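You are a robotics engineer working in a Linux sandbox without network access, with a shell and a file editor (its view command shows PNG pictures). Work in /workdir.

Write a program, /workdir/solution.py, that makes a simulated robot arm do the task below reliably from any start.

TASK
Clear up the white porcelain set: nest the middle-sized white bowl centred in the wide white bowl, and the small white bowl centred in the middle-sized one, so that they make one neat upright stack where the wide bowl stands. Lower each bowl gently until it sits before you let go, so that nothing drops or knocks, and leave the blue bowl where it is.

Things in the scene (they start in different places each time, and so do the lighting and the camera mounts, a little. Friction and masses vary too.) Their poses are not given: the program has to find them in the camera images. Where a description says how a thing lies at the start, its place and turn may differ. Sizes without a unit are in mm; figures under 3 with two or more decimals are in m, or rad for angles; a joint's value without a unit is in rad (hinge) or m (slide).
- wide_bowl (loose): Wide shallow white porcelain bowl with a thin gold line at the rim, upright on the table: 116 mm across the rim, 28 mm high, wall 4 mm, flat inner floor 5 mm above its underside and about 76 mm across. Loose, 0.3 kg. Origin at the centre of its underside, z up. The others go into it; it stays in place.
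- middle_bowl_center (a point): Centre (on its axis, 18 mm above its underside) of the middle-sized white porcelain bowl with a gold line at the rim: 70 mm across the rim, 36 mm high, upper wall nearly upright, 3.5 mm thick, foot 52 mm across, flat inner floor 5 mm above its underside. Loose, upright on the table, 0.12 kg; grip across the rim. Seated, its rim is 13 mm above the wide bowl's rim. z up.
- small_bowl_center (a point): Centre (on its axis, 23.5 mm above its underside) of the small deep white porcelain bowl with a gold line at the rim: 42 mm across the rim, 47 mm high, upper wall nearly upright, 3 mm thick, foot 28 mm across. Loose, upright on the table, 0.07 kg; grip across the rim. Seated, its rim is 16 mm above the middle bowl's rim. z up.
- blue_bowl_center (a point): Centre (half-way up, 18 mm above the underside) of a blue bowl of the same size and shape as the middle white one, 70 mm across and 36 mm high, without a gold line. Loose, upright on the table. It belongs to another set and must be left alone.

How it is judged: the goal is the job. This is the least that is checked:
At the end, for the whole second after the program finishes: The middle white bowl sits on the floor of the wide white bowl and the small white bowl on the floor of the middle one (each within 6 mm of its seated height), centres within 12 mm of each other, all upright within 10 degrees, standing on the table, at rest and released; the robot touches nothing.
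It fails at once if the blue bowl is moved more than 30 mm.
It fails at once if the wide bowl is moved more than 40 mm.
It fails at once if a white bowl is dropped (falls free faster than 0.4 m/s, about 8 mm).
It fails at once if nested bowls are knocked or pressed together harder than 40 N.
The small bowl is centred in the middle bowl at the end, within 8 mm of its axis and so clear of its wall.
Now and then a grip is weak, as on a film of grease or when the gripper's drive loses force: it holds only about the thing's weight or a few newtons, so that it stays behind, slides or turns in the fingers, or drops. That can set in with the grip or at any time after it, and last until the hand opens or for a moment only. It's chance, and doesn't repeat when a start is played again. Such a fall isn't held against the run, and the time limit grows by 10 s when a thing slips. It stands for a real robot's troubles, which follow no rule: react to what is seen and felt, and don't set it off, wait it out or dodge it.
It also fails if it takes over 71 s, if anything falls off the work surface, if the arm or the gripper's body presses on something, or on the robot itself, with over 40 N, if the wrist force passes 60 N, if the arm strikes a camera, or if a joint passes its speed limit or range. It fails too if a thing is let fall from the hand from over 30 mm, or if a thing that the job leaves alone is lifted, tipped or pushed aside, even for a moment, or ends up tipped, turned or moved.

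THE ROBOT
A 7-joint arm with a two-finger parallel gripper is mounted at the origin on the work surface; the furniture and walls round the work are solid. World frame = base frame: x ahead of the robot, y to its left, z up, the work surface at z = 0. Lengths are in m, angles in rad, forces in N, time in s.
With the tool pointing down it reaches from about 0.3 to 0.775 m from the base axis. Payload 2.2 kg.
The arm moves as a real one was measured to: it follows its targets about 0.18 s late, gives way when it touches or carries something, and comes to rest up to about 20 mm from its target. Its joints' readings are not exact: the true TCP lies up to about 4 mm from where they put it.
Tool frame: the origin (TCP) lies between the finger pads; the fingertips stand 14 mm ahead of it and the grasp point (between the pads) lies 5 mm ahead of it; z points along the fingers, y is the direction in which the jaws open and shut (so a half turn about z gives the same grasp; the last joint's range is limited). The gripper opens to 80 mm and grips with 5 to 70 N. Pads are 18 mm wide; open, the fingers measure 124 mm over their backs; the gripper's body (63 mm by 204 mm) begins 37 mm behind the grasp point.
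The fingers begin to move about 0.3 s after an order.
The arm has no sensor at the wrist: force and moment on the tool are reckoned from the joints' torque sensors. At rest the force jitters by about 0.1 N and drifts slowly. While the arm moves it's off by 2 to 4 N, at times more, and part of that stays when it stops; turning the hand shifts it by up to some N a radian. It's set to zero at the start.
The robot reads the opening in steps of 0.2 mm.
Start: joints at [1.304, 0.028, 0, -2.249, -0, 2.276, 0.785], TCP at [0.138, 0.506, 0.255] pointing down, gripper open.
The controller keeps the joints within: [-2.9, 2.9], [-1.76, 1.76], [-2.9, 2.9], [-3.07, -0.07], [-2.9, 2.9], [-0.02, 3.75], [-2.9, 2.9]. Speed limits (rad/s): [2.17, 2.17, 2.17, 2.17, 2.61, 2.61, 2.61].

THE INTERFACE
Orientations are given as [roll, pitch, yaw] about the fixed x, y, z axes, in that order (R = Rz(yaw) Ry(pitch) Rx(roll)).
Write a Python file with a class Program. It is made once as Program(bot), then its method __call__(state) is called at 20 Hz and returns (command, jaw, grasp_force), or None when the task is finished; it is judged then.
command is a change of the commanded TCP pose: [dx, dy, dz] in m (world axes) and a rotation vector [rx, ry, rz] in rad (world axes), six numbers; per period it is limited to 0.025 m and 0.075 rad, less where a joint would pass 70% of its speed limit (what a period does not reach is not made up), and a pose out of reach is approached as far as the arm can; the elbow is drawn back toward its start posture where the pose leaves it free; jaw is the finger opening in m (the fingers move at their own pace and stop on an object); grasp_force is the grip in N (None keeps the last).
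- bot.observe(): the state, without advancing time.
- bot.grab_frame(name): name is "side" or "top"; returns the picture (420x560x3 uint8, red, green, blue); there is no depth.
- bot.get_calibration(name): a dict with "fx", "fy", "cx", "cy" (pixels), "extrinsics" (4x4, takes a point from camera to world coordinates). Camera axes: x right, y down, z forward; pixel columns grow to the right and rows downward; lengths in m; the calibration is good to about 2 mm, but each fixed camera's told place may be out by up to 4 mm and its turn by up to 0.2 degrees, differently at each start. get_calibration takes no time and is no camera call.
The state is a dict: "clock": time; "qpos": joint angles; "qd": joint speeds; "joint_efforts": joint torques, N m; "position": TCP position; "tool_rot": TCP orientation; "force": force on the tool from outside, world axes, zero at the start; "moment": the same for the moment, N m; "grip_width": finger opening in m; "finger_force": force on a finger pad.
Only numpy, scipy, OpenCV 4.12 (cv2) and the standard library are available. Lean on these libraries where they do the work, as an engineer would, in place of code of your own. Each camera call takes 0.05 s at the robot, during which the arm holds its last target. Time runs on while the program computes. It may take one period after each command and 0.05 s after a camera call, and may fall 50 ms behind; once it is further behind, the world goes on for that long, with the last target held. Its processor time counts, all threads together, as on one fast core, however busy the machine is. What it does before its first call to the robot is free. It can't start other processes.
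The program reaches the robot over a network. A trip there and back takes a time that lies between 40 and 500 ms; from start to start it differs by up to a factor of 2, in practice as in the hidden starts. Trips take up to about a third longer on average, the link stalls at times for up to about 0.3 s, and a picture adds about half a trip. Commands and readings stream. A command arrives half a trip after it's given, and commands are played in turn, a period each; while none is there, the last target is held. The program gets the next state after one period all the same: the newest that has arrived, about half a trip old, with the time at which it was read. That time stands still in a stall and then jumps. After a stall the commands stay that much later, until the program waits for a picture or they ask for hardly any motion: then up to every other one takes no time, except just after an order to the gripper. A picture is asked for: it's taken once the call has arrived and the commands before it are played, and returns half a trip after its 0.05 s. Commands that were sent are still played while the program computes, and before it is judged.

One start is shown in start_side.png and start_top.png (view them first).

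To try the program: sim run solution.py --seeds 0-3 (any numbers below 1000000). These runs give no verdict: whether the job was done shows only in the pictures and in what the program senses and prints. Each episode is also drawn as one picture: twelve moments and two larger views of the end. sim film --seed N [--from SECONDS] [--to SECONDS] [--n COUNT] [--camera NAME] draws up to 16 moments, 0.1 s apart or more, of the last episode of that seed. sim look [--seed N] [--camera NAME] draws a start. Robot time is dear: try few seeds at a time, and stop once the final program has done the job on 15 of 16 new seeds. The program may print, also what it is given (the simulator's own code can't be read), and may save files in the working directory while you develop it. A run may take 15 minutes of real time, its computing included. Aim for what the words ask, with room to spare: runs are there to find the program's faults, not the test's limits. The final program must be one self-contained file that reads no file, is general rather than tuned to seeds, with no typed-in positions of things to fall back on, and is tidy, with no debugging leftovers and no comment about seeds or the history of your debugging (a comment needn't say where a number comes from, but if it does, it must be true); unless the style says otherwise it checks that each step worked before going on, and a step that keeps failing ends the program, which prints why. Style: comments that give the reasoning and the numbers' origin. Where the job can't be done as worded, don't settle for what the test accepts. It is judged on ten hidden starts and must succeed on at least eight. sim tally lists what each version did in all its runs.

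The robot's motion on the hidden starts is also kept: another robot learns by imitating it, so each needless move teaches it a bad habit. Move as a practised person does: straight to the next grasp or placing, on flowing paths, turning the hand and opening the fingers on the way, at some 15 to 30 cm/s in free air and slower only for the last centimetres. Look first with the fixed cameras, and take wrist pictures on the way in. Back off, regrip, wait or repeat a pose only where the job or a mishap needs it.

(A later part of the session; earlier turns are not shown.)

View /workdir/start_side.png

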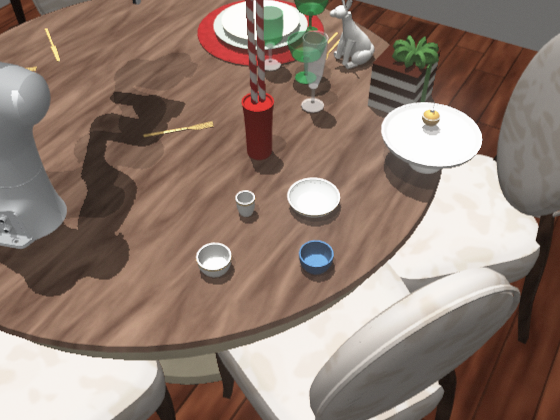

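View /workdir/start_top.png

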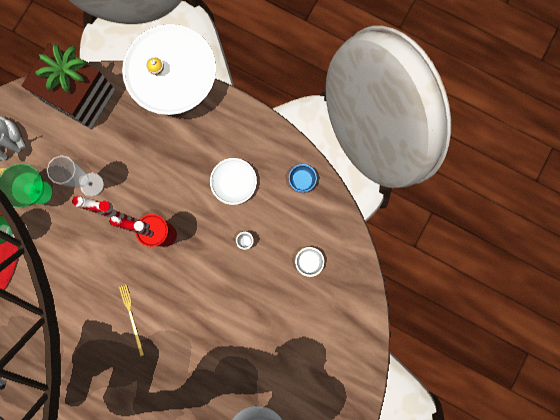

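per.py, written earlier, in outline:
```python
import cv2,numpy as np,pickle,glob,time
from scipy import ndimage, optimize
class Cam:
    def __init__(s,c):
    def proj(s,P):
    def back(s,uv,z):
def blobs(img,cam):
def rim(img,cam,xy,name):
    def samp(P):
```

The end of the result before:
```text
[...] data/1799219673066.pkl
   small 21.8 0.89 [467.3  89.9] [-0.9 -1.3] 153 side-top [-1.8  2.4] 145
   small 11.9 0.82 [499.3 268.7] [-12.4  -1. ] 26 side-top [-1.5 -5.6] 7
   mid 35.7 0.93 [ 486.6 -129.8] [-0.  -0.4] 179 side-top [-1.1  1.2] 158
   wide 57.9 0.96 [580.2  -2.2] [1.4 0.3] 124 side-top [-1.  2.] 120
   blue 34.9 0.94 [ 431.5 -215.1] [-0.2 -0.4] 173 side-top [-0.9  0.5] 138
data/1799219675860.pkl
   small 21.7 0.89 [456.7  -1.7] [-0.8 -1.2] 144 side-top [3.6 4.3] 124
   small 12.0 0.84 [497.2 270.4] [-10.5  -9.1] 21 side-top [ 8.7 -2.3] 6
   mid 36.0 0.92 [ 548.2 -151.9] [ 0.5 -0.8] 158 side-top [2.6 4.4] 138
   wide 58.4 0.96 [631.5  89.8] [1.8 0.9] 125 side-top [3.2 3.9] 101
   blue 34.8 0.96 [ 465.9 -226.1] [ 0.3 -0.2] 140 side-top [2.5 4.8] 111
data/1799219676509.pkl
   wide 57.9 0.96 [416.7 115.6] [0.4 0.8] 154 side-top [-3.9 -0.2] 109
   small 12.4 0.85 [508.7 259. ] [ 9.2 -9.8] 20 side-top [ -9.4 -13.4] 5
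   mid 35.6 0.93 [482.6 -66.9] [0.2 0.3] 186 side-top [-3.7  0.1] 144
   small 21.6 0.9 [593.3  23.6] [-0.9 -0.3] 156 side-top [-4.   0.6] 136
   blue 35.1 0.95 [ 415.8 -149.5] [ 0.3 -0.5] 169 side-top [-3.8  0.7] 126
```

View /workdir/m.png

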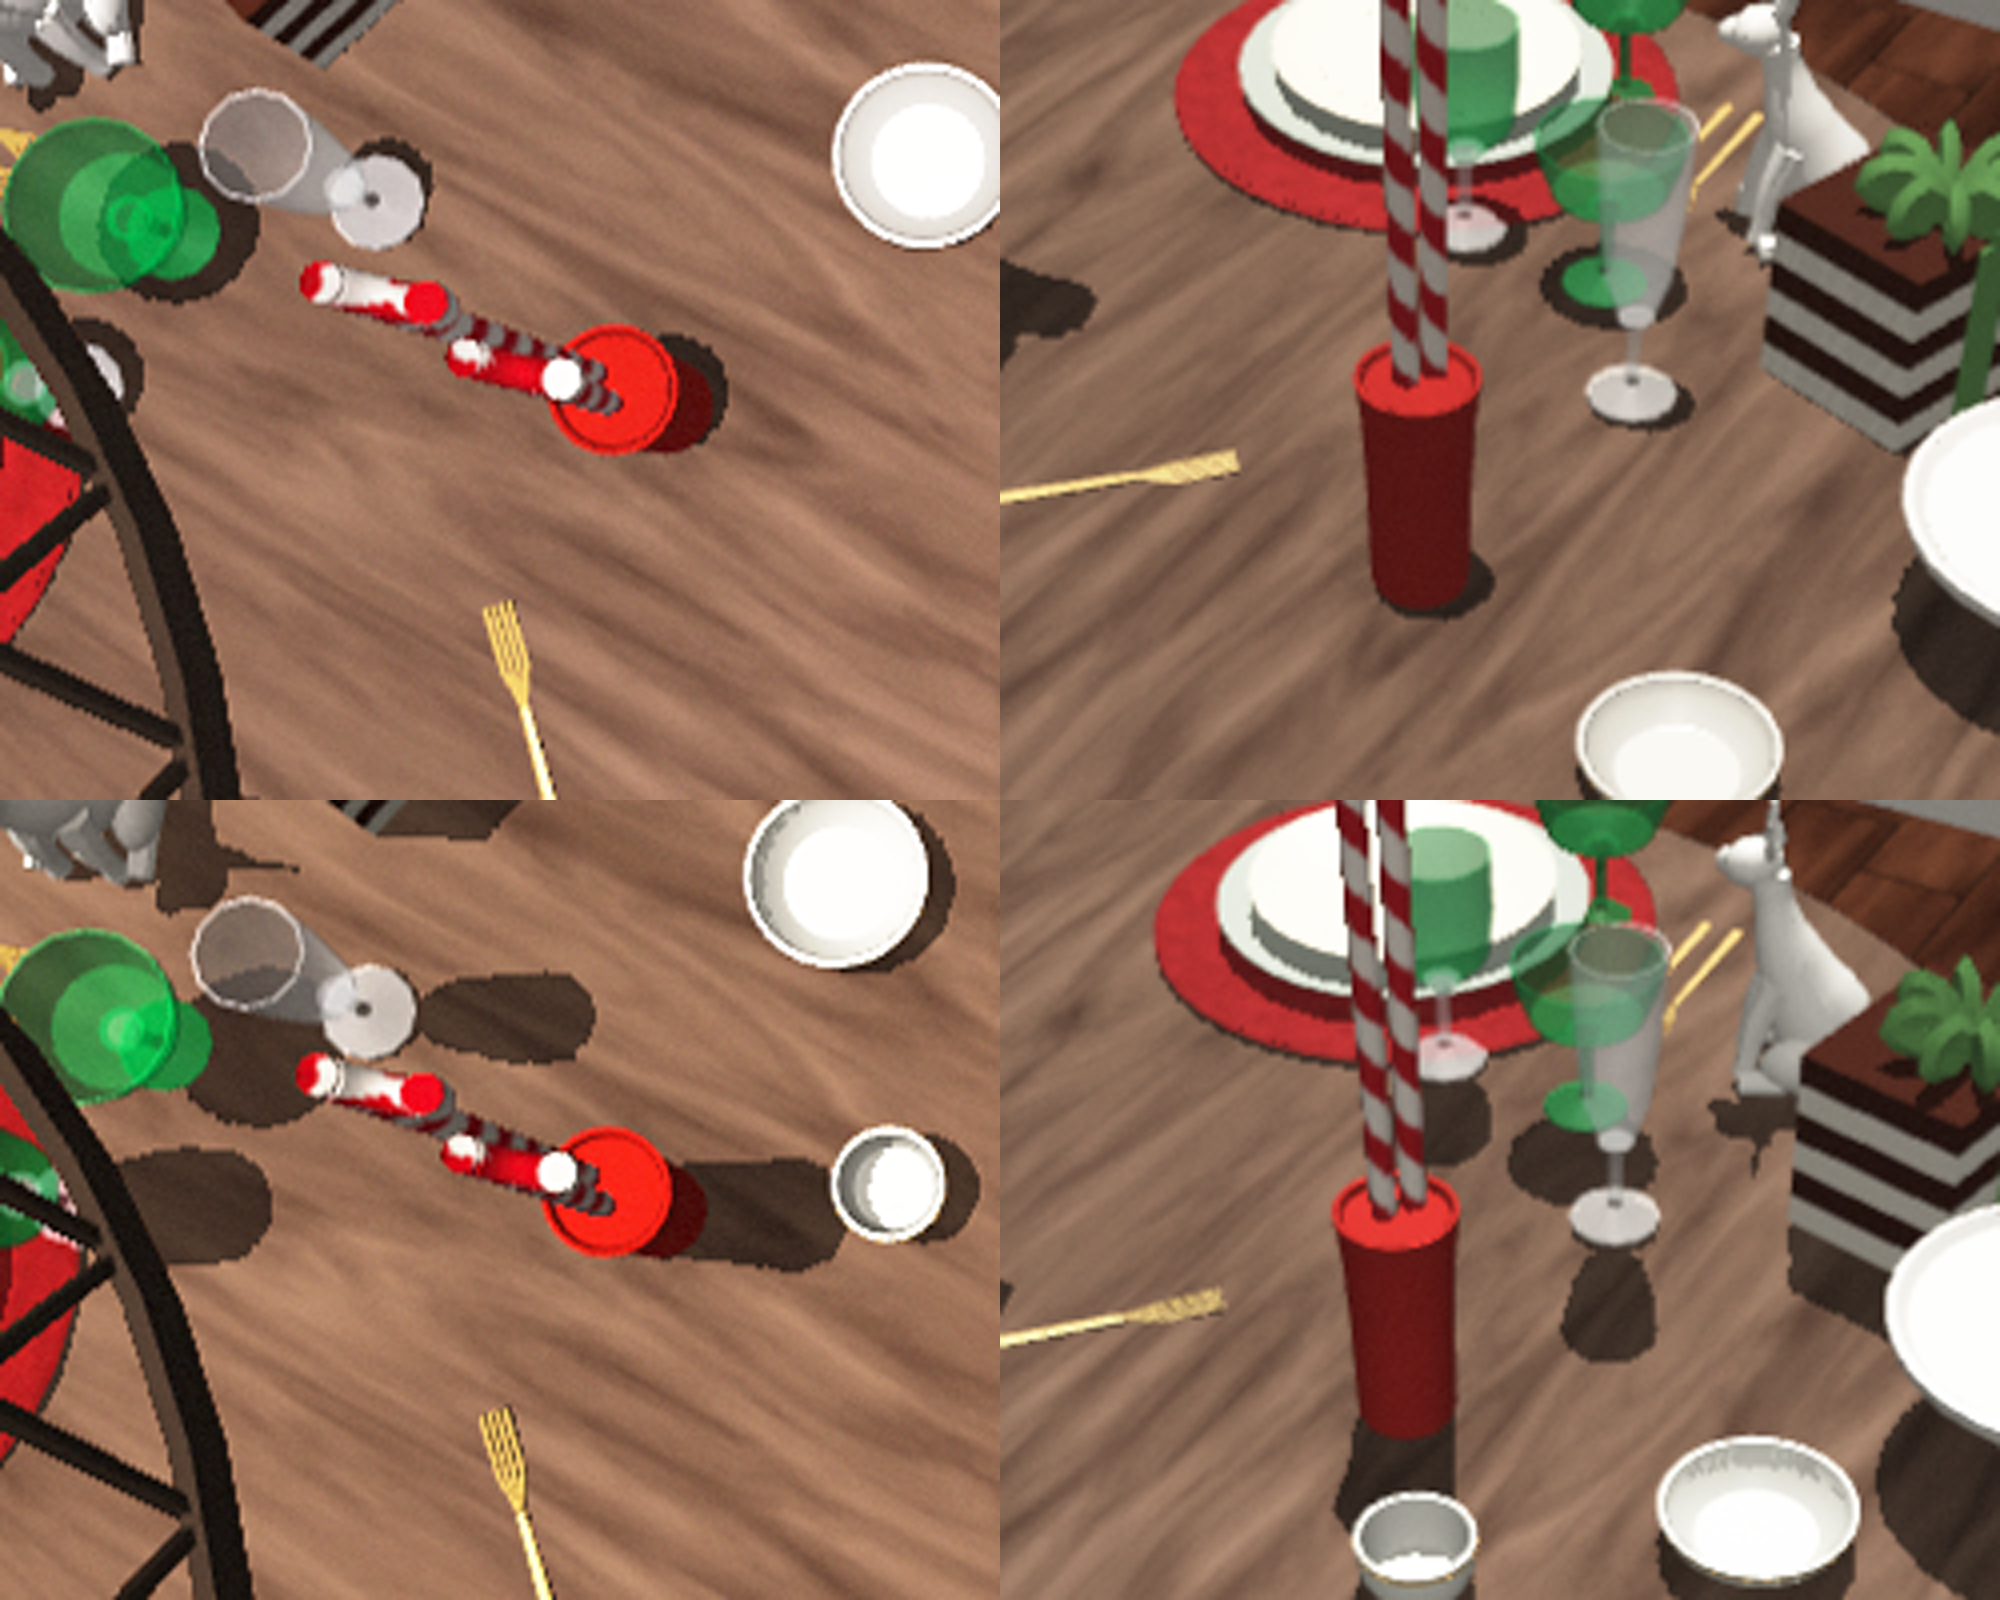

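```bash
cd /workdir; mkdir -p log; (sed '/^if __name__/,$d' per.py; cat <<'E'
from scipy.spatial.transform import Rotation as Rot
class Program:
    def __init__(s,bot):
        s.bot=bot; s.g=s.run(); s.log=[]; s.pics=[]; s.jaw=.08
    def __call__(s,st):
        s.st=st
        try: c=next(s.g)
        except StopIteration:
            pickle.dump(dict(log=s.log,pics=s.pics,cal=s.cal,b=s.b),open('log/e1_%d.pkl'%int(time.time()*1000),'wb')); return None
        s.log.append((dict(st),s.p.copy(),s.yaw,s.jaw))
        return c,s.jaw,20
    def pic(s,n):
        t0=s.bot.observe()['clock']
        im=s.bot.grab_frame(n); o=s.bot.observe(); s.pics.append((n,im,o,len(s.log))); print('pic',t0,o['clock']); return im
    def go(s,p,yaw,T,via=None):
        p0=s.p.copy(); y0=s.yaw; n=int(T*20); p=np.array(p)
        for i in range(1,n+1):
            u=i/n; u=u*u*(3-2*u)
            q=p0+(p-p0)*u if via is None else (1-u)**2*p0+2*u*(1-u)*np.array(via)+u*u*p
            y=y0+(yaw-y0)*u
            c=np.r_[q-s.p,0,0,y-s.yaw]; s.p=q; s.yaw=y
            yield c
    def wait(s,T):
        for i in range(int(T*20)): yield np.zeros(6)
    def run(s):
        s.p=np.array([0.138,0.506,0.255]); s.yaw=1.304
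        s.cal={n:s.bot.get_calibration(n) for n in('top','side')}
        T=Cam(s.cal['top']); S=Cam(s.cal['side']); it=s.pic('top'); isd=s.pic('side')
        s.b={}
        for col,c,r,fill in blobs(it,T):
            n='blue' if col=='b' else min(('wide','mid','small'),key=lambda k:abs(B[k][0]-r))
            if abs(B[n][0]-r)>.004 or fill<.8: continue
            a,sa=rim(it,T,c,n); b,sb=rim(isd,S,a,n); s.b[n]=(a,b)
        m=np.mean(s.b['mid'],0); w=np.mean(s.b['wide'],0); sm=np.mean(s.b['small'],0)
        yield from s.go([*m,.085],np.pi/2,3.2,via=[.25,0,.22])
        yield from s.wait(1.5); s.pic('side'); s.pic('top')
        for d in ([.003,0,0],[.003,0,0],[-.006,0,0],[0,.003,0],[0,.003,0],[0,-.006,0],[0,0,-.015]):
            yield from s.go(s.p+d,s.yaw,.2); yield from s.wait(.9)
        s.pic('side')
        yield from s.go([*w,.09],s.yaw,1.2,via=[*(m+w)/2,.13]); yield from s.wait(1.2); s.pic('side')
        s.jaw=.06
        yield from s.go([*sm,.09],s.yaw,1.2,via=[*(sm+w)/2,.13]); yield from s.wait(1.2); s.pic('side');s.pic('top')
E
) > e1.py; sim run e1.py --seeds 1-2
```

```text
seed 1: ran (20.67 s, 0.14 s of it while the program computed)
  peaks (forces smoothed over 0.04 s; joint_speed as a share of its limit): {'wrist_N': 1.29, 'joint_speed': 0.7}
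  printed:
    pic 0.0 0.1667
    pic 0.1667 0.425
    pic 5.2583 5.55
    pic 5.55 5.7833
    pic 13.475 13.725
    pic 16.1333 16.4417
    pic 18.8417 19.0833
    pic 19.0833 19.3083
seed 2: ran (20.02 s, 0.07 s of it while the program computed)
  peaks (forces smoothed over 0.04 s; joint_speed as a share of its limit): {'wrist_N': 2.77, 'joint_speed': 0.45}
  printed:
    pic 0.0 0.1167
    pic 0.1167 0.3
    pic 5.0583 5.2417
    pic 5.2417 5.4
    pic 13.1 13.275
    pic 15.6667 15.8417
    pic 18.2417 18.5167
    pic 18.5167 18.6917
seed 1 drawn, picture: /workdir/pics/film_10_1.png
seed 2 drawn, picture: /workdir/pics/film_10_2.png
2 run
```

```bash
cd /workdir; python3 -c "import matplotlib; print(matplotlib.__version__)"; cat > a1.py <<'E'
import pickle,glob,numpy as np,cv2
from per import *
np.set_printoptions(precision=1,suppress=True,linewidth=200)
ims=[]
for k,f in enumerate(sorted(glob.glob('log/e1_*'))):
    d=pickle.load(open(f,'rb'))
    if k==0:
      for i,(st,p,y,j) in enumerate(d['log']):
        if i%2==0: print(i,round(st['clock'],2),p*1e3,(st['position']-p)*1e3,np.array([(st['tool_rot'][0]%(2*np.pi))-np.pi,st['tool_rot'][1],st['tool_rot'][2]-y])*1e3,st['force'],round(st['grip_width']*1e3,1))
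    row=[]
    for n,im,o,i in d['pics'][2:]:
        if n!='side': continue
        uv=Cam(d['cal'][n]).proj(o['position']).astype(int)
        row.append(cv2.resize(im[uv[1]-50:uv[1]+50,uv[0]-50:uv[0]+50,::-1],None,fx=5,fy=5,interpolation=cv2.INTER_CUBIC))
    ims.append(np.hstack(row))
cv2.imwrite('m.png',np.vstack(ims))
E
python3 a1.py
```

View /workdir/m.png

View /workdir/pics/film_10_2.png

```text
0 0.0 [138.2 505.3 254.9] [ 0.1  0.6 -2.9] [ 0.   5.1 -0.2] [0. 0. 0.] 80.6
2 0.66 [139.4 499.6 254.5] [-1.2  6.4 -2.5] [ 0.   5.1 -1.7] [ 0.  0. -0.] 80.6
4 0.77 [141.9 488.6 253.8] [-3.6 17.3 -1.7] [ 0.   5.1 -4.6] [-0.   0.1  0. ] 80.6
6 0.87 [145.6 472.8 252.6] [-7.3 33.1 -0.5] [ 0.   5.2 -8.9] [-0.1  0.1  0.2] 80.6
8 0.95 [150.4 452.8 250.9] [-12.1  52.3   0.3] [ -0.    7.1 -14.8] [-0.6  1.5  0.9] 80.6
10 1.07 [156.2 429.1 248.9] [-16.7  71.6  -1.2] [ -0.1  14.3 -25.8] [-0.7  1.5  1.3] 80.1
12 1.17 [163.2 402.4 246.4] [-20.9  89.5  -2.3] [ -0.1  19.7 -35.9] [0.2 2.8 0.9] 79.9
14 1.27 [171.2 373.3 243.3] [-23.9 104.2  -2.1] [  0.9  23.8 -42.5] [-0.2  3.2  1.1] 79.9
16 1.37 [180.3 342.3 239.8] [-26.2 115.4  -0.2] [  3.3  26.7 -48.3] [-0.5  2.8  2.4] 79.9
18 1.47 [190.3 310.  235.7] [-28.3 123.6   2.7] [  5.9  28.5 -53.7] [-0.1  2.2  0.4] 79.9
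20 1.57 [201.4 277.  231. ] [-30.8 129.8   6. ] [  6.3  30.  -57.9] [1.2 3.3 0.6] 79.9
22 1.67 [213.3 243.8 225.7] [-33.4 133.6   9.1] [  6.2  31.9 -61.8] [ 0.9  1.8 -0.5] 79.9
24 1.76 [226.2 210.8 219.8] [-38.4 140.3  12.8] [  6.7  32.6 -66.7] [-0.4  2.   0.5] 79.9
26 1.87 [239.8 178.6 213.4] [-41.2 139.2  15.5] [  6.   35.8 -67.7] [-1.2  2.7  0.2] 79.9
28 1.96 [254.2 147.5 206.4] [-44.4 139.4  18.6] [  6.   38.7 -70.4] [0.3 3.1 1.3] 79.9
30 2.07 [269.2 117.7 198.9] [-45.1 130.8  20.9] [  7.1  40.2 -71.4] [ 0.2  1.5 -0.9] 79.9
32 2.17 [284.8  89.7 191. ] [-47.4 123.1  23.6] [  8.9  39.5 -72.6] [-0.8  2.4 -1.8] 79.9
34 2.27 [300.7  63.6 182.6] [-50.5 114.8  26.2] [ 10.3  35.7 -72.8] [ 1.1  3.1 -0.3] 79.9
36 2.36 [316.9  39.6 173.9] [-55.3 109.   29.2] [ 10.7  29.7 -73.1] [ 0.8  2.9 -0.6] 79.9
38 2.47 [333.3  17.7 164.9] [-58.3  98.4  31.2] [  9.7  19.6 -70.6] [-0.1  2.4 -1. ] 79.9
40 2.57 [349.6  -1.9 155.9] [-62.7  91.4  35.1] [  6.3   4.  -68.8] [1.2 2.4 0.3] 79.9
42 2.66 [365.7 -19.2 146.8] [-69.2  87.3  38. ] [  3.2 -14.2 -68.3] [-0.1  2.1 -0.3] 79.9
44 2.77 [381.4 -34.4 137.8] [-72.9  80.   38.3] [  2.  -34.  -66.1] [-0.8  2.7 -0.6] 79.9
46 2.87 [396.4 -47.4 129. ] [-74.1  72.6  38.8] [ -1.8 -41.9 -62.7] [-0.1  2.7  0.5] 79.9
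48 2.97 [410.7 -58.4 120.6] [-73.5  63.1  38.3] [ -4.3 -45.1 -61. ] [-1.3  2.2  0.8] 79.9
50 3.06 [423.9 -67.6 112.7] [-73.1  56.5  37.6] [ -1.3 -54.  -62.2] [0.4 2.6 1.5] 79.9
52 3.17 [435.9 -75.  105.6] [-68.8  48.4  34.8] [  2.5 -65.4 -62.7] [ 0.6  2.4 -0.1] 79.9
54 3.27 [446.4 -80.9  99.2] [-65.   42.1  32.7] [  3.5 -67.3 -62.3] [ 0.2  1.7 -0.2] 79.9
56 3.37 [455.2 -85.4  93.9] [-59.4  35.7  31.4] [ -1.7 -58.9 -58.5] [-1.2  3.   0.3] 79.9
58 3.47 [462.1 -88.7  89.7] [-51.2  29.8  29.8] [ -8.  -41.3 -49.3] [0.  2.4 1.4] 79.9
60 3.57 [466.9 -90.8  86.7] [-42.3  24.2  25.9] [-10.  -21.6 -39.7] [ 2.   3.7 -0.1] 79.9
62 3.66 [469.4 -91.9  85.2] [-34.8  19.1  20.5] [ -7.7  -7.2 -32.3] [ 1.3  3.3 -0.6] 79.9
64 3.76 [469.7 -92.   85. ] [-26.6  13.4  13.5] [ -3.5   3.3 -25.2] [ 1.   4.5 -2.2] 79.9
66 3.87 [469.7 -92.   85. ] [-19.5   8.7   7.4] [  0.5  10.1 -19.6] [ 0.2  4.3 -1.4] 79.9
68 3.96 [469.7 -92.   85. ] [-15.    6.2   3.7] [  2.8  12.7 -17.3] [0.5 3.8 0.2] 79.9
70 4.07 [469.7 -92.   85. ] [-11.7   5.2   1.1] [  3.8  11.1 -18.1] [-0.   4.  -0.4] 79.9
72 4.17 [469.7 -92.   85. ] [-10.4   5.6  -0.1] [  3.8   6.5 -19. ] [-0.2  3.9 -0.3] 79.9
74 4.27 [469.7 -92.   85. ] [-9.8  6.1 -0.9] [  4.4   2.5 -17.9] [-0.1  3.3 -0.4] 79.9
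76 4.37 [469.7 -92.   85. ] [-9.7  5.9 -1.8] [  6.6   0.9 -12.4] [-0.5  3.7 -0.7] 79.9
78 4.46 [469.7 -92.   85. ] [-9.7  5.5 -2.7] [ 8.8  0.2 -6.5] [-0.3  3.3 -0.7] 79.9
80 4.54 [469.7 -92.   85. ] [-9.7  4.9 -3.4] [10.9 -0.3 -1.2] [-0.2  3.3 -1.1] 79.9
82 4.67 [469.7 -92.   85. ] [-9.6  4.2 -4.3] [13.1 -0.7  5.6] [-0.2  3.4 -0.6] 79.9
84 4.76 [469.7 -92.   85. ] [-9.4  3.8 -5. ] [14.1 -0.1  7.7] [-0.2  3.6 -0.3] 79.9
86 4.86 [469.7 -92.   85. ] [-9.2  3.6 -5.7] [14.9  0.7  8.7] [0.2 3.5 0.1] 79.9
88 4.97 [469.7 -92.   85. ] [-8.9  3.6 -6.4] [15.6  1.5  9.1] [ 0.1  3.  -0. ] 79.9
90 5.07 [469.7 -92.   85. ] [-8.7  3.7 -6.9] [16.1  2.   9.4] [0.1 3.  0.3] 79.9
92 5.16 [469.7 -92.   85. ] [-8.6  3.7 -7.2] [16.4  2.1  9.5] [0.1 3.2 0.6] 79.9
94 5.26 [470.2 -92.   85. ] [-8.9  3.7 -7.3] [16.4  1.8  9.5] [0.1 3.4 0.7] 79.9
96 5.88 [472.2 -92.   85. ] [-10.2   3.8  -6.8] [15.1 -0.8  8.9] [-0.5  2.9  0.4] 79.9
98 5.98 [472.7 -92.   85. ] [-10.6   4.   -6.8] [15.1 -0.9  9. ] [-0.7  2.8  0.5] 79.9
100 6.08 [472.7 -92.   85. ] [-10.6   4.2  -6.9] [15.1 -0.8  9.3] [-0.6  2.7  0.7] 79.9
102 6.18 [472.7 -92.   85. ] [-9.9  4.5 -6.9] [15.  -0.7  9.6] [-1.   2.6  0.2] 79.9
104 6.28 [472.7 -92.   85. ] [-9.   4.5 -6.8] [14.5 -0.7  9.6] [-1.6  3.  -0. ] 79.9
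106 6.36 [472.7 -92.   85. ] [-8.5  4.4 -6.8] [14.6 -0.7  9.5] [-1.8  3.  -0. ] 79.9
108 6.47 [472.7 -92.   85. ] [-8.3  4.1 -7. ] [15.1 -0.9  9.3] [-1.6  3.1  0. ] 79.9
110 6.58 [472.7 -92.   85. ] [-8.3  4.  -7.1] [15.3 -1.2  9.2] [-1.5  3.3  0.1] 79.9
112 6.68 [472.7 -92.   85. ] [-8.2  4.  -7.2] [15.3 -1.4  9.2] [-1.5  3.3  0.1] 79.9
114 6.78 [472.7 -92.   85. ] [-8.1  4.1 -7.1] [15.3 -1.6  9.2] [-1.4  3.2  0.2] 79.9
116 6.88 [473.2 -92.   85. ] [-8.5  4.2 -7.1] [15.2 -1.9  9.2] [-1.4  3.4  0.1] 79.9
118 6.98 [475.2 -92.   85. ] [-10.5   4.2  -7.1] [15.1 -2.1  9.2] [-1.2  3.3  0.1] 79.9
120 7.08 [475.7 -92.   85. ] [-10.8   4.2  -7.1] [15.1 -2.4  9.1] [-1.2  3.2  0.2] 79.9
122 7.18 [475.7 -92.   85. ] [-10.8   4.2  -7.1] [15.  -2.6  9.1] [-1.5  3.1  0.1] 79.9
124 7.28 [475.7 -92.   85. ] [-10.2   4.3  -7. ] [14.5 -2.8  9.1] [-1.5  3.   0.1] 79.9
126 7.38 [475.7 -92.   85. ] [-9.   4.5 -6.6] [13.  -3.   9.1] [-1.5  2.5  0.4] 79.9
128 7.48 [475.7 -92.   85. ] [-8.4  4.6 -6.4] [12.5 -3.1  9.1] [-2.   2.7  0.2] 79.9
130 7.58 [475.7 -92.   85. ] [-8.2  4.6 -6.5] [12.7 -3.3  9.1] [-2.   2.7  0.3] 79.9
132 7.67 [475.7 -92.   85. ] [-8.2  4.6 -6.6] [13.1 -3.5  9.1] [-1.8  2.7  0.3] 79.9
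134 7.76 [475.7 -92.   85. ] [-8.2  4.5 -6.8] [13.5 -3.6  9.1] [-1.6  2.7  0.6] 79.9
136 7.88 [475.7 -92.   85. ] [-8.2  4.5 -7. ] [14.  -3.9  9.1] [-1.4  2.6  0.7] 79.9
138 7.98 [474.8 -92.   85. ] [-7.3  4.6 -7.1] [14.3 -4.1  9. ] [-1.2  2.4  0.8] 79.9
140 8.08 [470.6 -92.   85. ] [-3.1  4.6 -7.1] [14.5 -4.2  9. ] [-1.3  2.5  0.9] 79.9
142 8.18 [469.7 -92.   85. ] [-2.1  4.6 -7.2] [14.6 -4.4  9. ] [-1.2  2.5  1. ] 79.9
144 8.28 [469.7 -92.   85. ] [-2.1  4.6 -7.1] [14.6 -4.5  9. ] [-1.3  2.5  1. ] 79.9
146 8.38 [469.7 -92.   85. ] [-2.2  4.3 -7.1] [14.7 -4.5  9. ] [-1.2  2.5  1.1] 79.9
148 8.47 [469.7 -92.   85. ] [-2.3  3.8 -7.1] [14.9 -4.4  8.9] [-1.2  2.8  0.9] 79.9
150 8.58 [469.7 -92.   85. ] [-2.3  3.4 -7.1] [15.  -4.5  8.7] [-1.1  2.9  0.9] 79.9
152 8.68 [469.7 -92.   85. ] [-2.3  3.4 -7.1] [15.1 -4.7  8.7] [-1.1  3.   1. ] 79.9
154 8.78 [469.7 -92.   85. ] [-2.3  3.5 -7.1] [15.1 -4.9  8.7] [-1.1  3.1  1. ] 79.9
156 8.88 [469.7 -92.   85. ] [-2.3  3.6 -7.1] [15.2 -5.1  8.7] [-1.2  2.9  1.1] 79.9
158 8.98 [469.7 -92.   85. ] [-2.3  3.6 -7.1] [15.3 -5.2  8.7] [-1.2  3.   1. ] 79.9
160 9.07 [469.7 -91.5  85. ] [-2.3  3.2 -7.1] [15.3 -5.3  8.7] [-1.2  2.8  1. ] 79.9
162 9.18 [469.7 -89.5  85. ] [-2.2  1.1 -7.1] [15.3 -5.5  8.7] [-1.1  2.8  1.1] 79.9
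164 9.28 [469.7 -89.   85. ] [-2.2  0.6 -7.1] [15.3 -5.6  8.7] [-1.1  2.9  1.1] 79.9
166 9.38 [469.7 -89.   85. ] [-2.2  0.7 -7.1] [15.3 -5.7  8.6] [-1.2  2.6  1.1] 79.9
168 9.48 [469.7 -89.   85. ] [-2.   1.6 -7.1] [15.4 -5.7  8.4] [-0.8  1.9  1. ] 79.9
170 9.57 [469.7 -89.   85. ] [-1.8  2.9 -7.1] [15.4 -5.8  8.5] [-0.5  2.2  1.3] 79.9
172 9.68 [469.7 -89.   85. ] [-1.6  3.9 -7.1] [15.3 -6.   8.8] [-0.2  1.9  1.4] 79.9
174 9.78 [469.7 -89.   85. ] [-1.5  4.1 -7.1] [15.2 -6.1  8.9] [-0.5  2.   1.7] 79.9
176 9.88 [469.7 -89.   85. ] [-1.6  3.9 -7.1] [15.3 -6.2  8.8] [-0.6  2.   1.5] 79.9
178 9.98 [469.7 -89.   85. ] [-1.6  3.7 -7.1] [15.3 -6.2  8.7] [-0.6  2.1  1.3] 79.9
180 10.07 [469.7 -89.   85. ] [-1.6  3.6 -7.1] [15.3 -6.3  8.6] [-0.5  2.1  1.4] 79.9
182 10.18 [469.7 -88.5  85. ] [-1.6  3.1 -7.1] [15.3 -6.4  8.6] [-0.4  2.1  1.4] 79.9
184 10.28 [469.7 -86.5  85. ] [-1.6  1.1 -7.1] [15.3 -6.5  8.6] [-0.4  2.   1.3] 79.9
186 10.38 [469.7 -86.   85. ] [-1.6  0.7 -7.1] [15.2 -6.6  8.6] [-0.4  2.   1.4] 79.9
188 10.47 [469.7 -86.   85. ] [-1.5  0.8 -7.1] [15.3 -6.6  8.6] [-0.3  2.   1.5] 79.9
190 10.57 [469.7 -86.   85. ] [-1.4  1.5 -7.1] [15.3 -6.6  8.3] [-0.3  1.9  1.2] 79.9
192 10.67 [469.7 -86.   85. ] [-1.2  2.8 -7.1] [15.3 -6.7  8.4] [0.  1.7 1. ] 79.9
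194 10.78 [469.7 -86.   85. ] [-1.   3.9 -7.1] [15.3 -6.8  8.8] [0.2 1.2 1.1] 79.9
196 10.88 [469.7 -86.   85. ] [-0.9  4.1 -7.1] [15.3 -6.9  8.8] [0.7 1.3 1.1] 79.9
198 10.98 [469.7 -86.   85. ] [-0.9  3.9 -7.1] [15.3 -6.9  8.7] [0.5 1.5 1.1] 79.9
200 11.08 [469.7 -86.   85. ] [-1.   3.7 -7.1] [15.3 -7.   8.6] [0.7 1.8 1. ] 79.9
202 11.18 [469.7 -86.   85. ] [-1.   3.6 -7.1] [15.3 -7.   8.5] [0.8 1.8 0.9] 79.9
204 11.28 [469.7 -87.   85. ] [-1.   4.5 -7.1] [15.3 -7.1  8.5] [0.8 1.6 0.9] 79.9
206 11.38 [469.7 -91.1  85. ] [-1.   8.7 -7.1] [15.3 -7.1  8.5] [0.9 1.7 0.9] 79.9
208 11.47 [469.7 -92.   85. ] [-1.   9.7 -7.1] [15.3 -7.2  8.6] [0.9 1.6 0.9] 79.9
210 11.57 [469.7 -92.   85. ] [-1.   9.5 -7.1] [15.2 -7.3  8.5] [1.  1.9 0.7] 79.9
212 11.68 [469.7 -92.   85. ] [-1.2  8.1 -7.1] [15.1 -7.1  6.4] [1.  2.3 0.4] 79.9
214 11.78 [469.7 -92.   85. ] [-1.7  5.6 -7.1] [15.2 -6.5  2.8] [ 1.   2.8 -0.4] 79.9
216 11.88 [469.7 -92.   85. ] [-2.   3.8 -7.1] [15.3 -6.2  0.5] [ 1.1  2.2 -0.2] 79.9
218 11.98 [469.7 -92.   85. ] [-2.1  3.4 -7.1] [15.3 -6.3  0.4] [ 1.2  2.2 -0.2] 79.9
220 12.08 [469.7 -92.   85. ] [-2.   3.8 -7.1] [15.2 -6.6  1.3] [1.2 1.8 0. ] 79.9
222 12.18 [469.7 -92.   85. ] [-1.9  4.1 -7.1] [15.2 -6.8  2.3] [ 1.3  1.6 -0.2] 79.9
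224 12.28 [469.7 -92.   85. ] [-1.9  4.3 -7.1] [15.1 -7.   3.2] [1.2 1.6 0. ] 79.9
226 12.38 [469.7 -92.   82.7] [-1.9  4.3 -4.7] [15.1 -7.1  3.6] [1.1 1.5 0. ] 79.9
228 12.48 [469.7 -92.   72.3] [-1.9  4.2  5.6] [15.1 -7.1  4. ] [1.  1.6 0.3] 79.9
230 12.57 [469.7 -92.   70. ] [-1.9  4.1  7.9] [15.1 -7.2  4.3] [1.1 1.6 0.4] 79.9
232 12.68 [469.7 -92.   70. ] [-1.9  4.1  7.9] [14.6 -7.3  4.6] [1.1 1.9 0.7] 79.9
234 12.78 [469.7 -92.   70. ] [-2.2  4.1  7.3] [11.3 -6.9  4.4] [0.7 1.7 1.2] 79.9
236 12.88 [469.7 -92.   70. ] [-3.3  4.3  4.6] [ 9.3 -6.4  4.3] [1.1 1.6 1.2] 79.9
238 12.98 [469.7 -92.   70. ] [-4.2  4.4  1.7] [10.3 -6.4  4.3] [2.1 1.1 1.1] 79.9
240 13.08 [469.7 -92.   70. ] [-4.5  4.5  0.3] [11.  -6.5  4.7] [1.8 1.2 1.5] 79.9
242 13.18 [469.7 -92.   70. ] [-4.6  4.6  0.1] [11.1 -6.6  5.1] [1.7 1.  1.7] 79.9
244 13.28 [469.7 -92.   70. ] [-4.5  4.5  0.1] [11.  -6.7  5.4] [1.7 1.1 1.7] 79.9
246 13.38 [469.7 -92.   70. ] [-4.5  4.5  0.1] [11.  -6.7  5.8] [1.8 1.1 1.8] 79.9
248 13.47 [469.4 -91.   70.6] [-4.2  3.5 -0.5] [11.  -6.7  6.1] [1.8 1.2 1.8] 79.9
250 13.83 [467.1 -83.4  75. ] [-1.9 -4.2 -4.9] [10.9 -6.9  7.1] [1.9 1.2 1.6] 79.9
252 13.93 [462.8 -69.5  82.2] [  2.3 -18.1 -12.1] [10.9 -6.9  7.2] [1.9 1.3 1.6] 79.9
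254 14.03 [457.1 -50.7  90.4] [  8.1 -36.6 -20.3] [10.9 -7.   7.5] [1.7 0.9 1.5] 79.9
256 14.13 [450.3 -28.4  98. ] [ 15.2 -56.1 -28. ] [11.4 -7.4  6.7] [ 1.7 -0.1  0.8] 79.9
258 14.21 [442.9  -4.  103.4] [ 22.3 -75.4 -33. ] [12.  -8.   5.5] [ 2.8 -0.  -0. ] 79.9
260 14.33 [435.3  21.1 105.9] [ 28.  -84.3 -31.4] [10.  -8.1  4.1] [ 1.3 -0.9 -0.3] 79.9
262 14.43 [427.9  45.5 105.3] [ 32.2 -87.8 -24.2] [ 4.9 -8.4  4.2] [ 1.2  0.2 -2. ] 79.9
264 14.52 [421.1  67.8 102.2] [ 34.8 -88.9 -14.8] [ 0.3 -9.2  5. ] [ 1.3  0.9 -0.9] 79.9
266 14.63 [415.4  86.6  97.7] [ 31.9 -75.6  -2.9] [ -2.8 -10.9   6.6] [2.3 2.4 0. ] 79.9
268 14.72 [411.1 100.5  93.3] [ 27.7 -65.    4.8] [ -2.1 -11.7   7.6] [3.1 1.1 0.9] 79.9
270 14.83 [408.8 108.1  90.4] [ 19.5 -46.4   7.9] [  4.4 -11.    8.3] [2.6 2.4 0.4] 79.9
272 14.93 [408.5 109.2  90. ] [ 11.6 -28.8   6.3] [11.7 -9.2  8.8] [0.6 3.3 0.3] 79.9
274 15.03 [408.5 109.2  90. ] [  4.  -11.9   4. ] [14.1 -7.1  8.8] [ 1.7  0.8 -0.2] 79.9
276 15.13 [408.5 109.2  90. ] [-1.  -1.3  2.5] [13.1 -6.   8.8] [ 1.1 -0.2  1.1] 79.9
278 15.23 [408.5 109.2  90. ] [-3.7  3.7  1.6] [12.6 -5.7  9. ] [ 1.5  0.3 -0.3] 79.9
280 15.32 [408.5 109.2  90. ] [-4.2  4.4  1.4] [12.5 -5.7  8.9] [ 1.9 -0.4 -0.5] 79.9
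282 15.43 [408.5 109.2  90. ] [-4.2  4.3  1.4] [12.4 -5.7  8.8] [ 2.  -0.2 -0.4] 79.9
284 15.53 [408.5 109.2  90. ] [-4.1  4.2  1.4] [12.3 -5.7  8.5] [ 1.9 -0.  -0.6] 79.9
286 15.63 [408.5 109.2  90. ] [-4.   3.8  1.4] [12.3 -5.6  7.6] [ 1.5 -0.  -0.8] 79.9
288 15.73 [408.5 109.2  90. ] [-3.9  3.3  1.4] [12.2 -5.4  6.6] [ 1.3  0.5 -0.8] 79.9
290 15.83 [408.5 109.2  90. ] [-3.8  3.1  1.4] [12.2 -5.2  6. ] [ 1.   0.8 -0.9] 79.9
292 15.92 [408.5 109.2  90. ] [-3.8  3.   1.4] [12.1 -4.9  6. ] [ 0.8  0.9 -0.9] 79.9
294 16.02 [408.5 109.2  90. ] [-3.8  3.   1.4] [12.  -4.5  6.3] [ 0.7  0.8 -0.8] 79.9
296 16.13 [409.5 108.2  90.4] [-4.8  4.   1. ] [11.9 -4.1  6.7] [ 0.7  0.6 -0.8] 79.9
298 16.54 [417.  101.2  93.3] [-12.3  10.9  -1.9] [11.5 -2.8  7.3] [ 0.5  0.7 -0.7] 79.9
300 16.64 [430.6  88.5  98. ] [-25.9  23.6  -6.6] [11.5 -2.7  7.3] [ 0.6  0.7 -0.7] 79.9
302 16.74 [449.   71.3 103.1] [-44.2  40.3 -11.7] [11.5 -2.5  6.2] [ 0.3  1.3 -0.5] 79.9
304 16.82 [470.9  50.9 107.3] [-65.2  58.5 -15.9] [11.  -1.8  0.9] [-1.   1.9 -1.1] 79.9
306 16.93 [494.8  28.6 109.7] [-82.8  74.3 -15.9] [ 2.4 -1.7 -9.5] [-1.6  3.2 -1.3] 76.7
308 17.04 [519.4   5.6 109.7] [-93.7  84.6 -10.1] [ -9.2  -1.6 -11.6] [-1.   3.3  0.1] 66.7
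310 17.12 [543.3 -16.7 107.3] [-104.4   93.8   -2.7] [-13.5   0.1 -11.7] [-0.7  3.9 -0.4] 61.5
312 17.24 [565.2 -37.1 103.1] [-99.1  86.6   9.7] [-18.2   4.5 -11.8] [-0.3  4.2  0.3] 60.2
314 17.33 [583.6 -54.3  98. ] [-95.9  81.6  18.5] [-20.2   7.1 -12.8] [ 0.8  2.8 -0.8] 59.9
316 17.44 [597.3 -67.1  93.3] [-83.9  68.6  23.9] [-20.6   9.2 -14. ] [0.8 2.8 0.3] 59.9
318 17.53 [604.8 -74.   90.4] [-70.6  55.3  24.1] [-19.7  10.7 -14.7] [0.9 2.5 0.5] 59.9
320 17.63 [605.8 -75.   90. ] [-51.   36.7  18.9] [-17.6  12.2 -15.3] [0.6 3.1 0.2] 59.9
322 17.73 [605.8 -75.   90. ] [-33.6  20.8  11.7] [-14.9  13.4 -15.8] [ 1.2  3.3 -0.1] 59.9
324 17.83 [605.8 -75.   90. ] [-20.7   9.6   4.4] [-12.3  14.2 -16.1] [1.6 4.3 1.8] 59.9
326 17.93 [605.8 -75.   90. ] [-13.1   3.9  -1.2] [-10.2  14.9 -16.5] [0.7 3.4 1.5] 59.9
328 18.04 [605.8 -75.   90. ] [-9.7  3.1 -4.1] [ -9.   15.2 -16.3] [-0.1  3.5  0.9] 59.9
330 18.13 [605.8 -75.   90. ] [-8.9  3.  -4.2] [ -8.7  15.2 -16.2] [-0.3  3.   1.1] 59.9
332 18.24 [605.8 -75.   90. ] [-8.3  3.  -3.6] [ -9.1  15.2 -16.2] [-0.2  2.4  1.1] 59.9
334 18.34 [605.8 -75.   90. ] [-8.   3.  -3.4] [ -9.3  15.2 -16.1] [-0.2  2.3  1. ] 59.9
336 18.43 [605.8 -75.   90. ] [-8.   3.1 -3.4] [ -9.4  15.1 -16. ] [-0.4  2.3  0.9] 59.9
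338 18.53 [605.8 -75.   90. ] [-8.   3.3 -3.4] [ -9.4  15.  -15.7] [-0.3  2.2  1. ] 59.9
340 18.63 [605.8 -75.   90. ] [-8.   3.4 -3.4] [ -9.4  14.8 -15.5] [-0.2  2.1  0.9] 59.9
342 18.73 [605.8 -75.   90. ] [-7.9  3.6 -3.4] [ -9.4  14.7 -15.2] [-0.   1.8  0.8] 59.9
Traceback (most recent call last):
  File "<string>", line 1, in <module>
    import matplotlib; print(matplotlib.__version__)
    ^^^^^^^^^^^^^^^^^
ModuleNotFoundError: No module named 'matplotlib'
```

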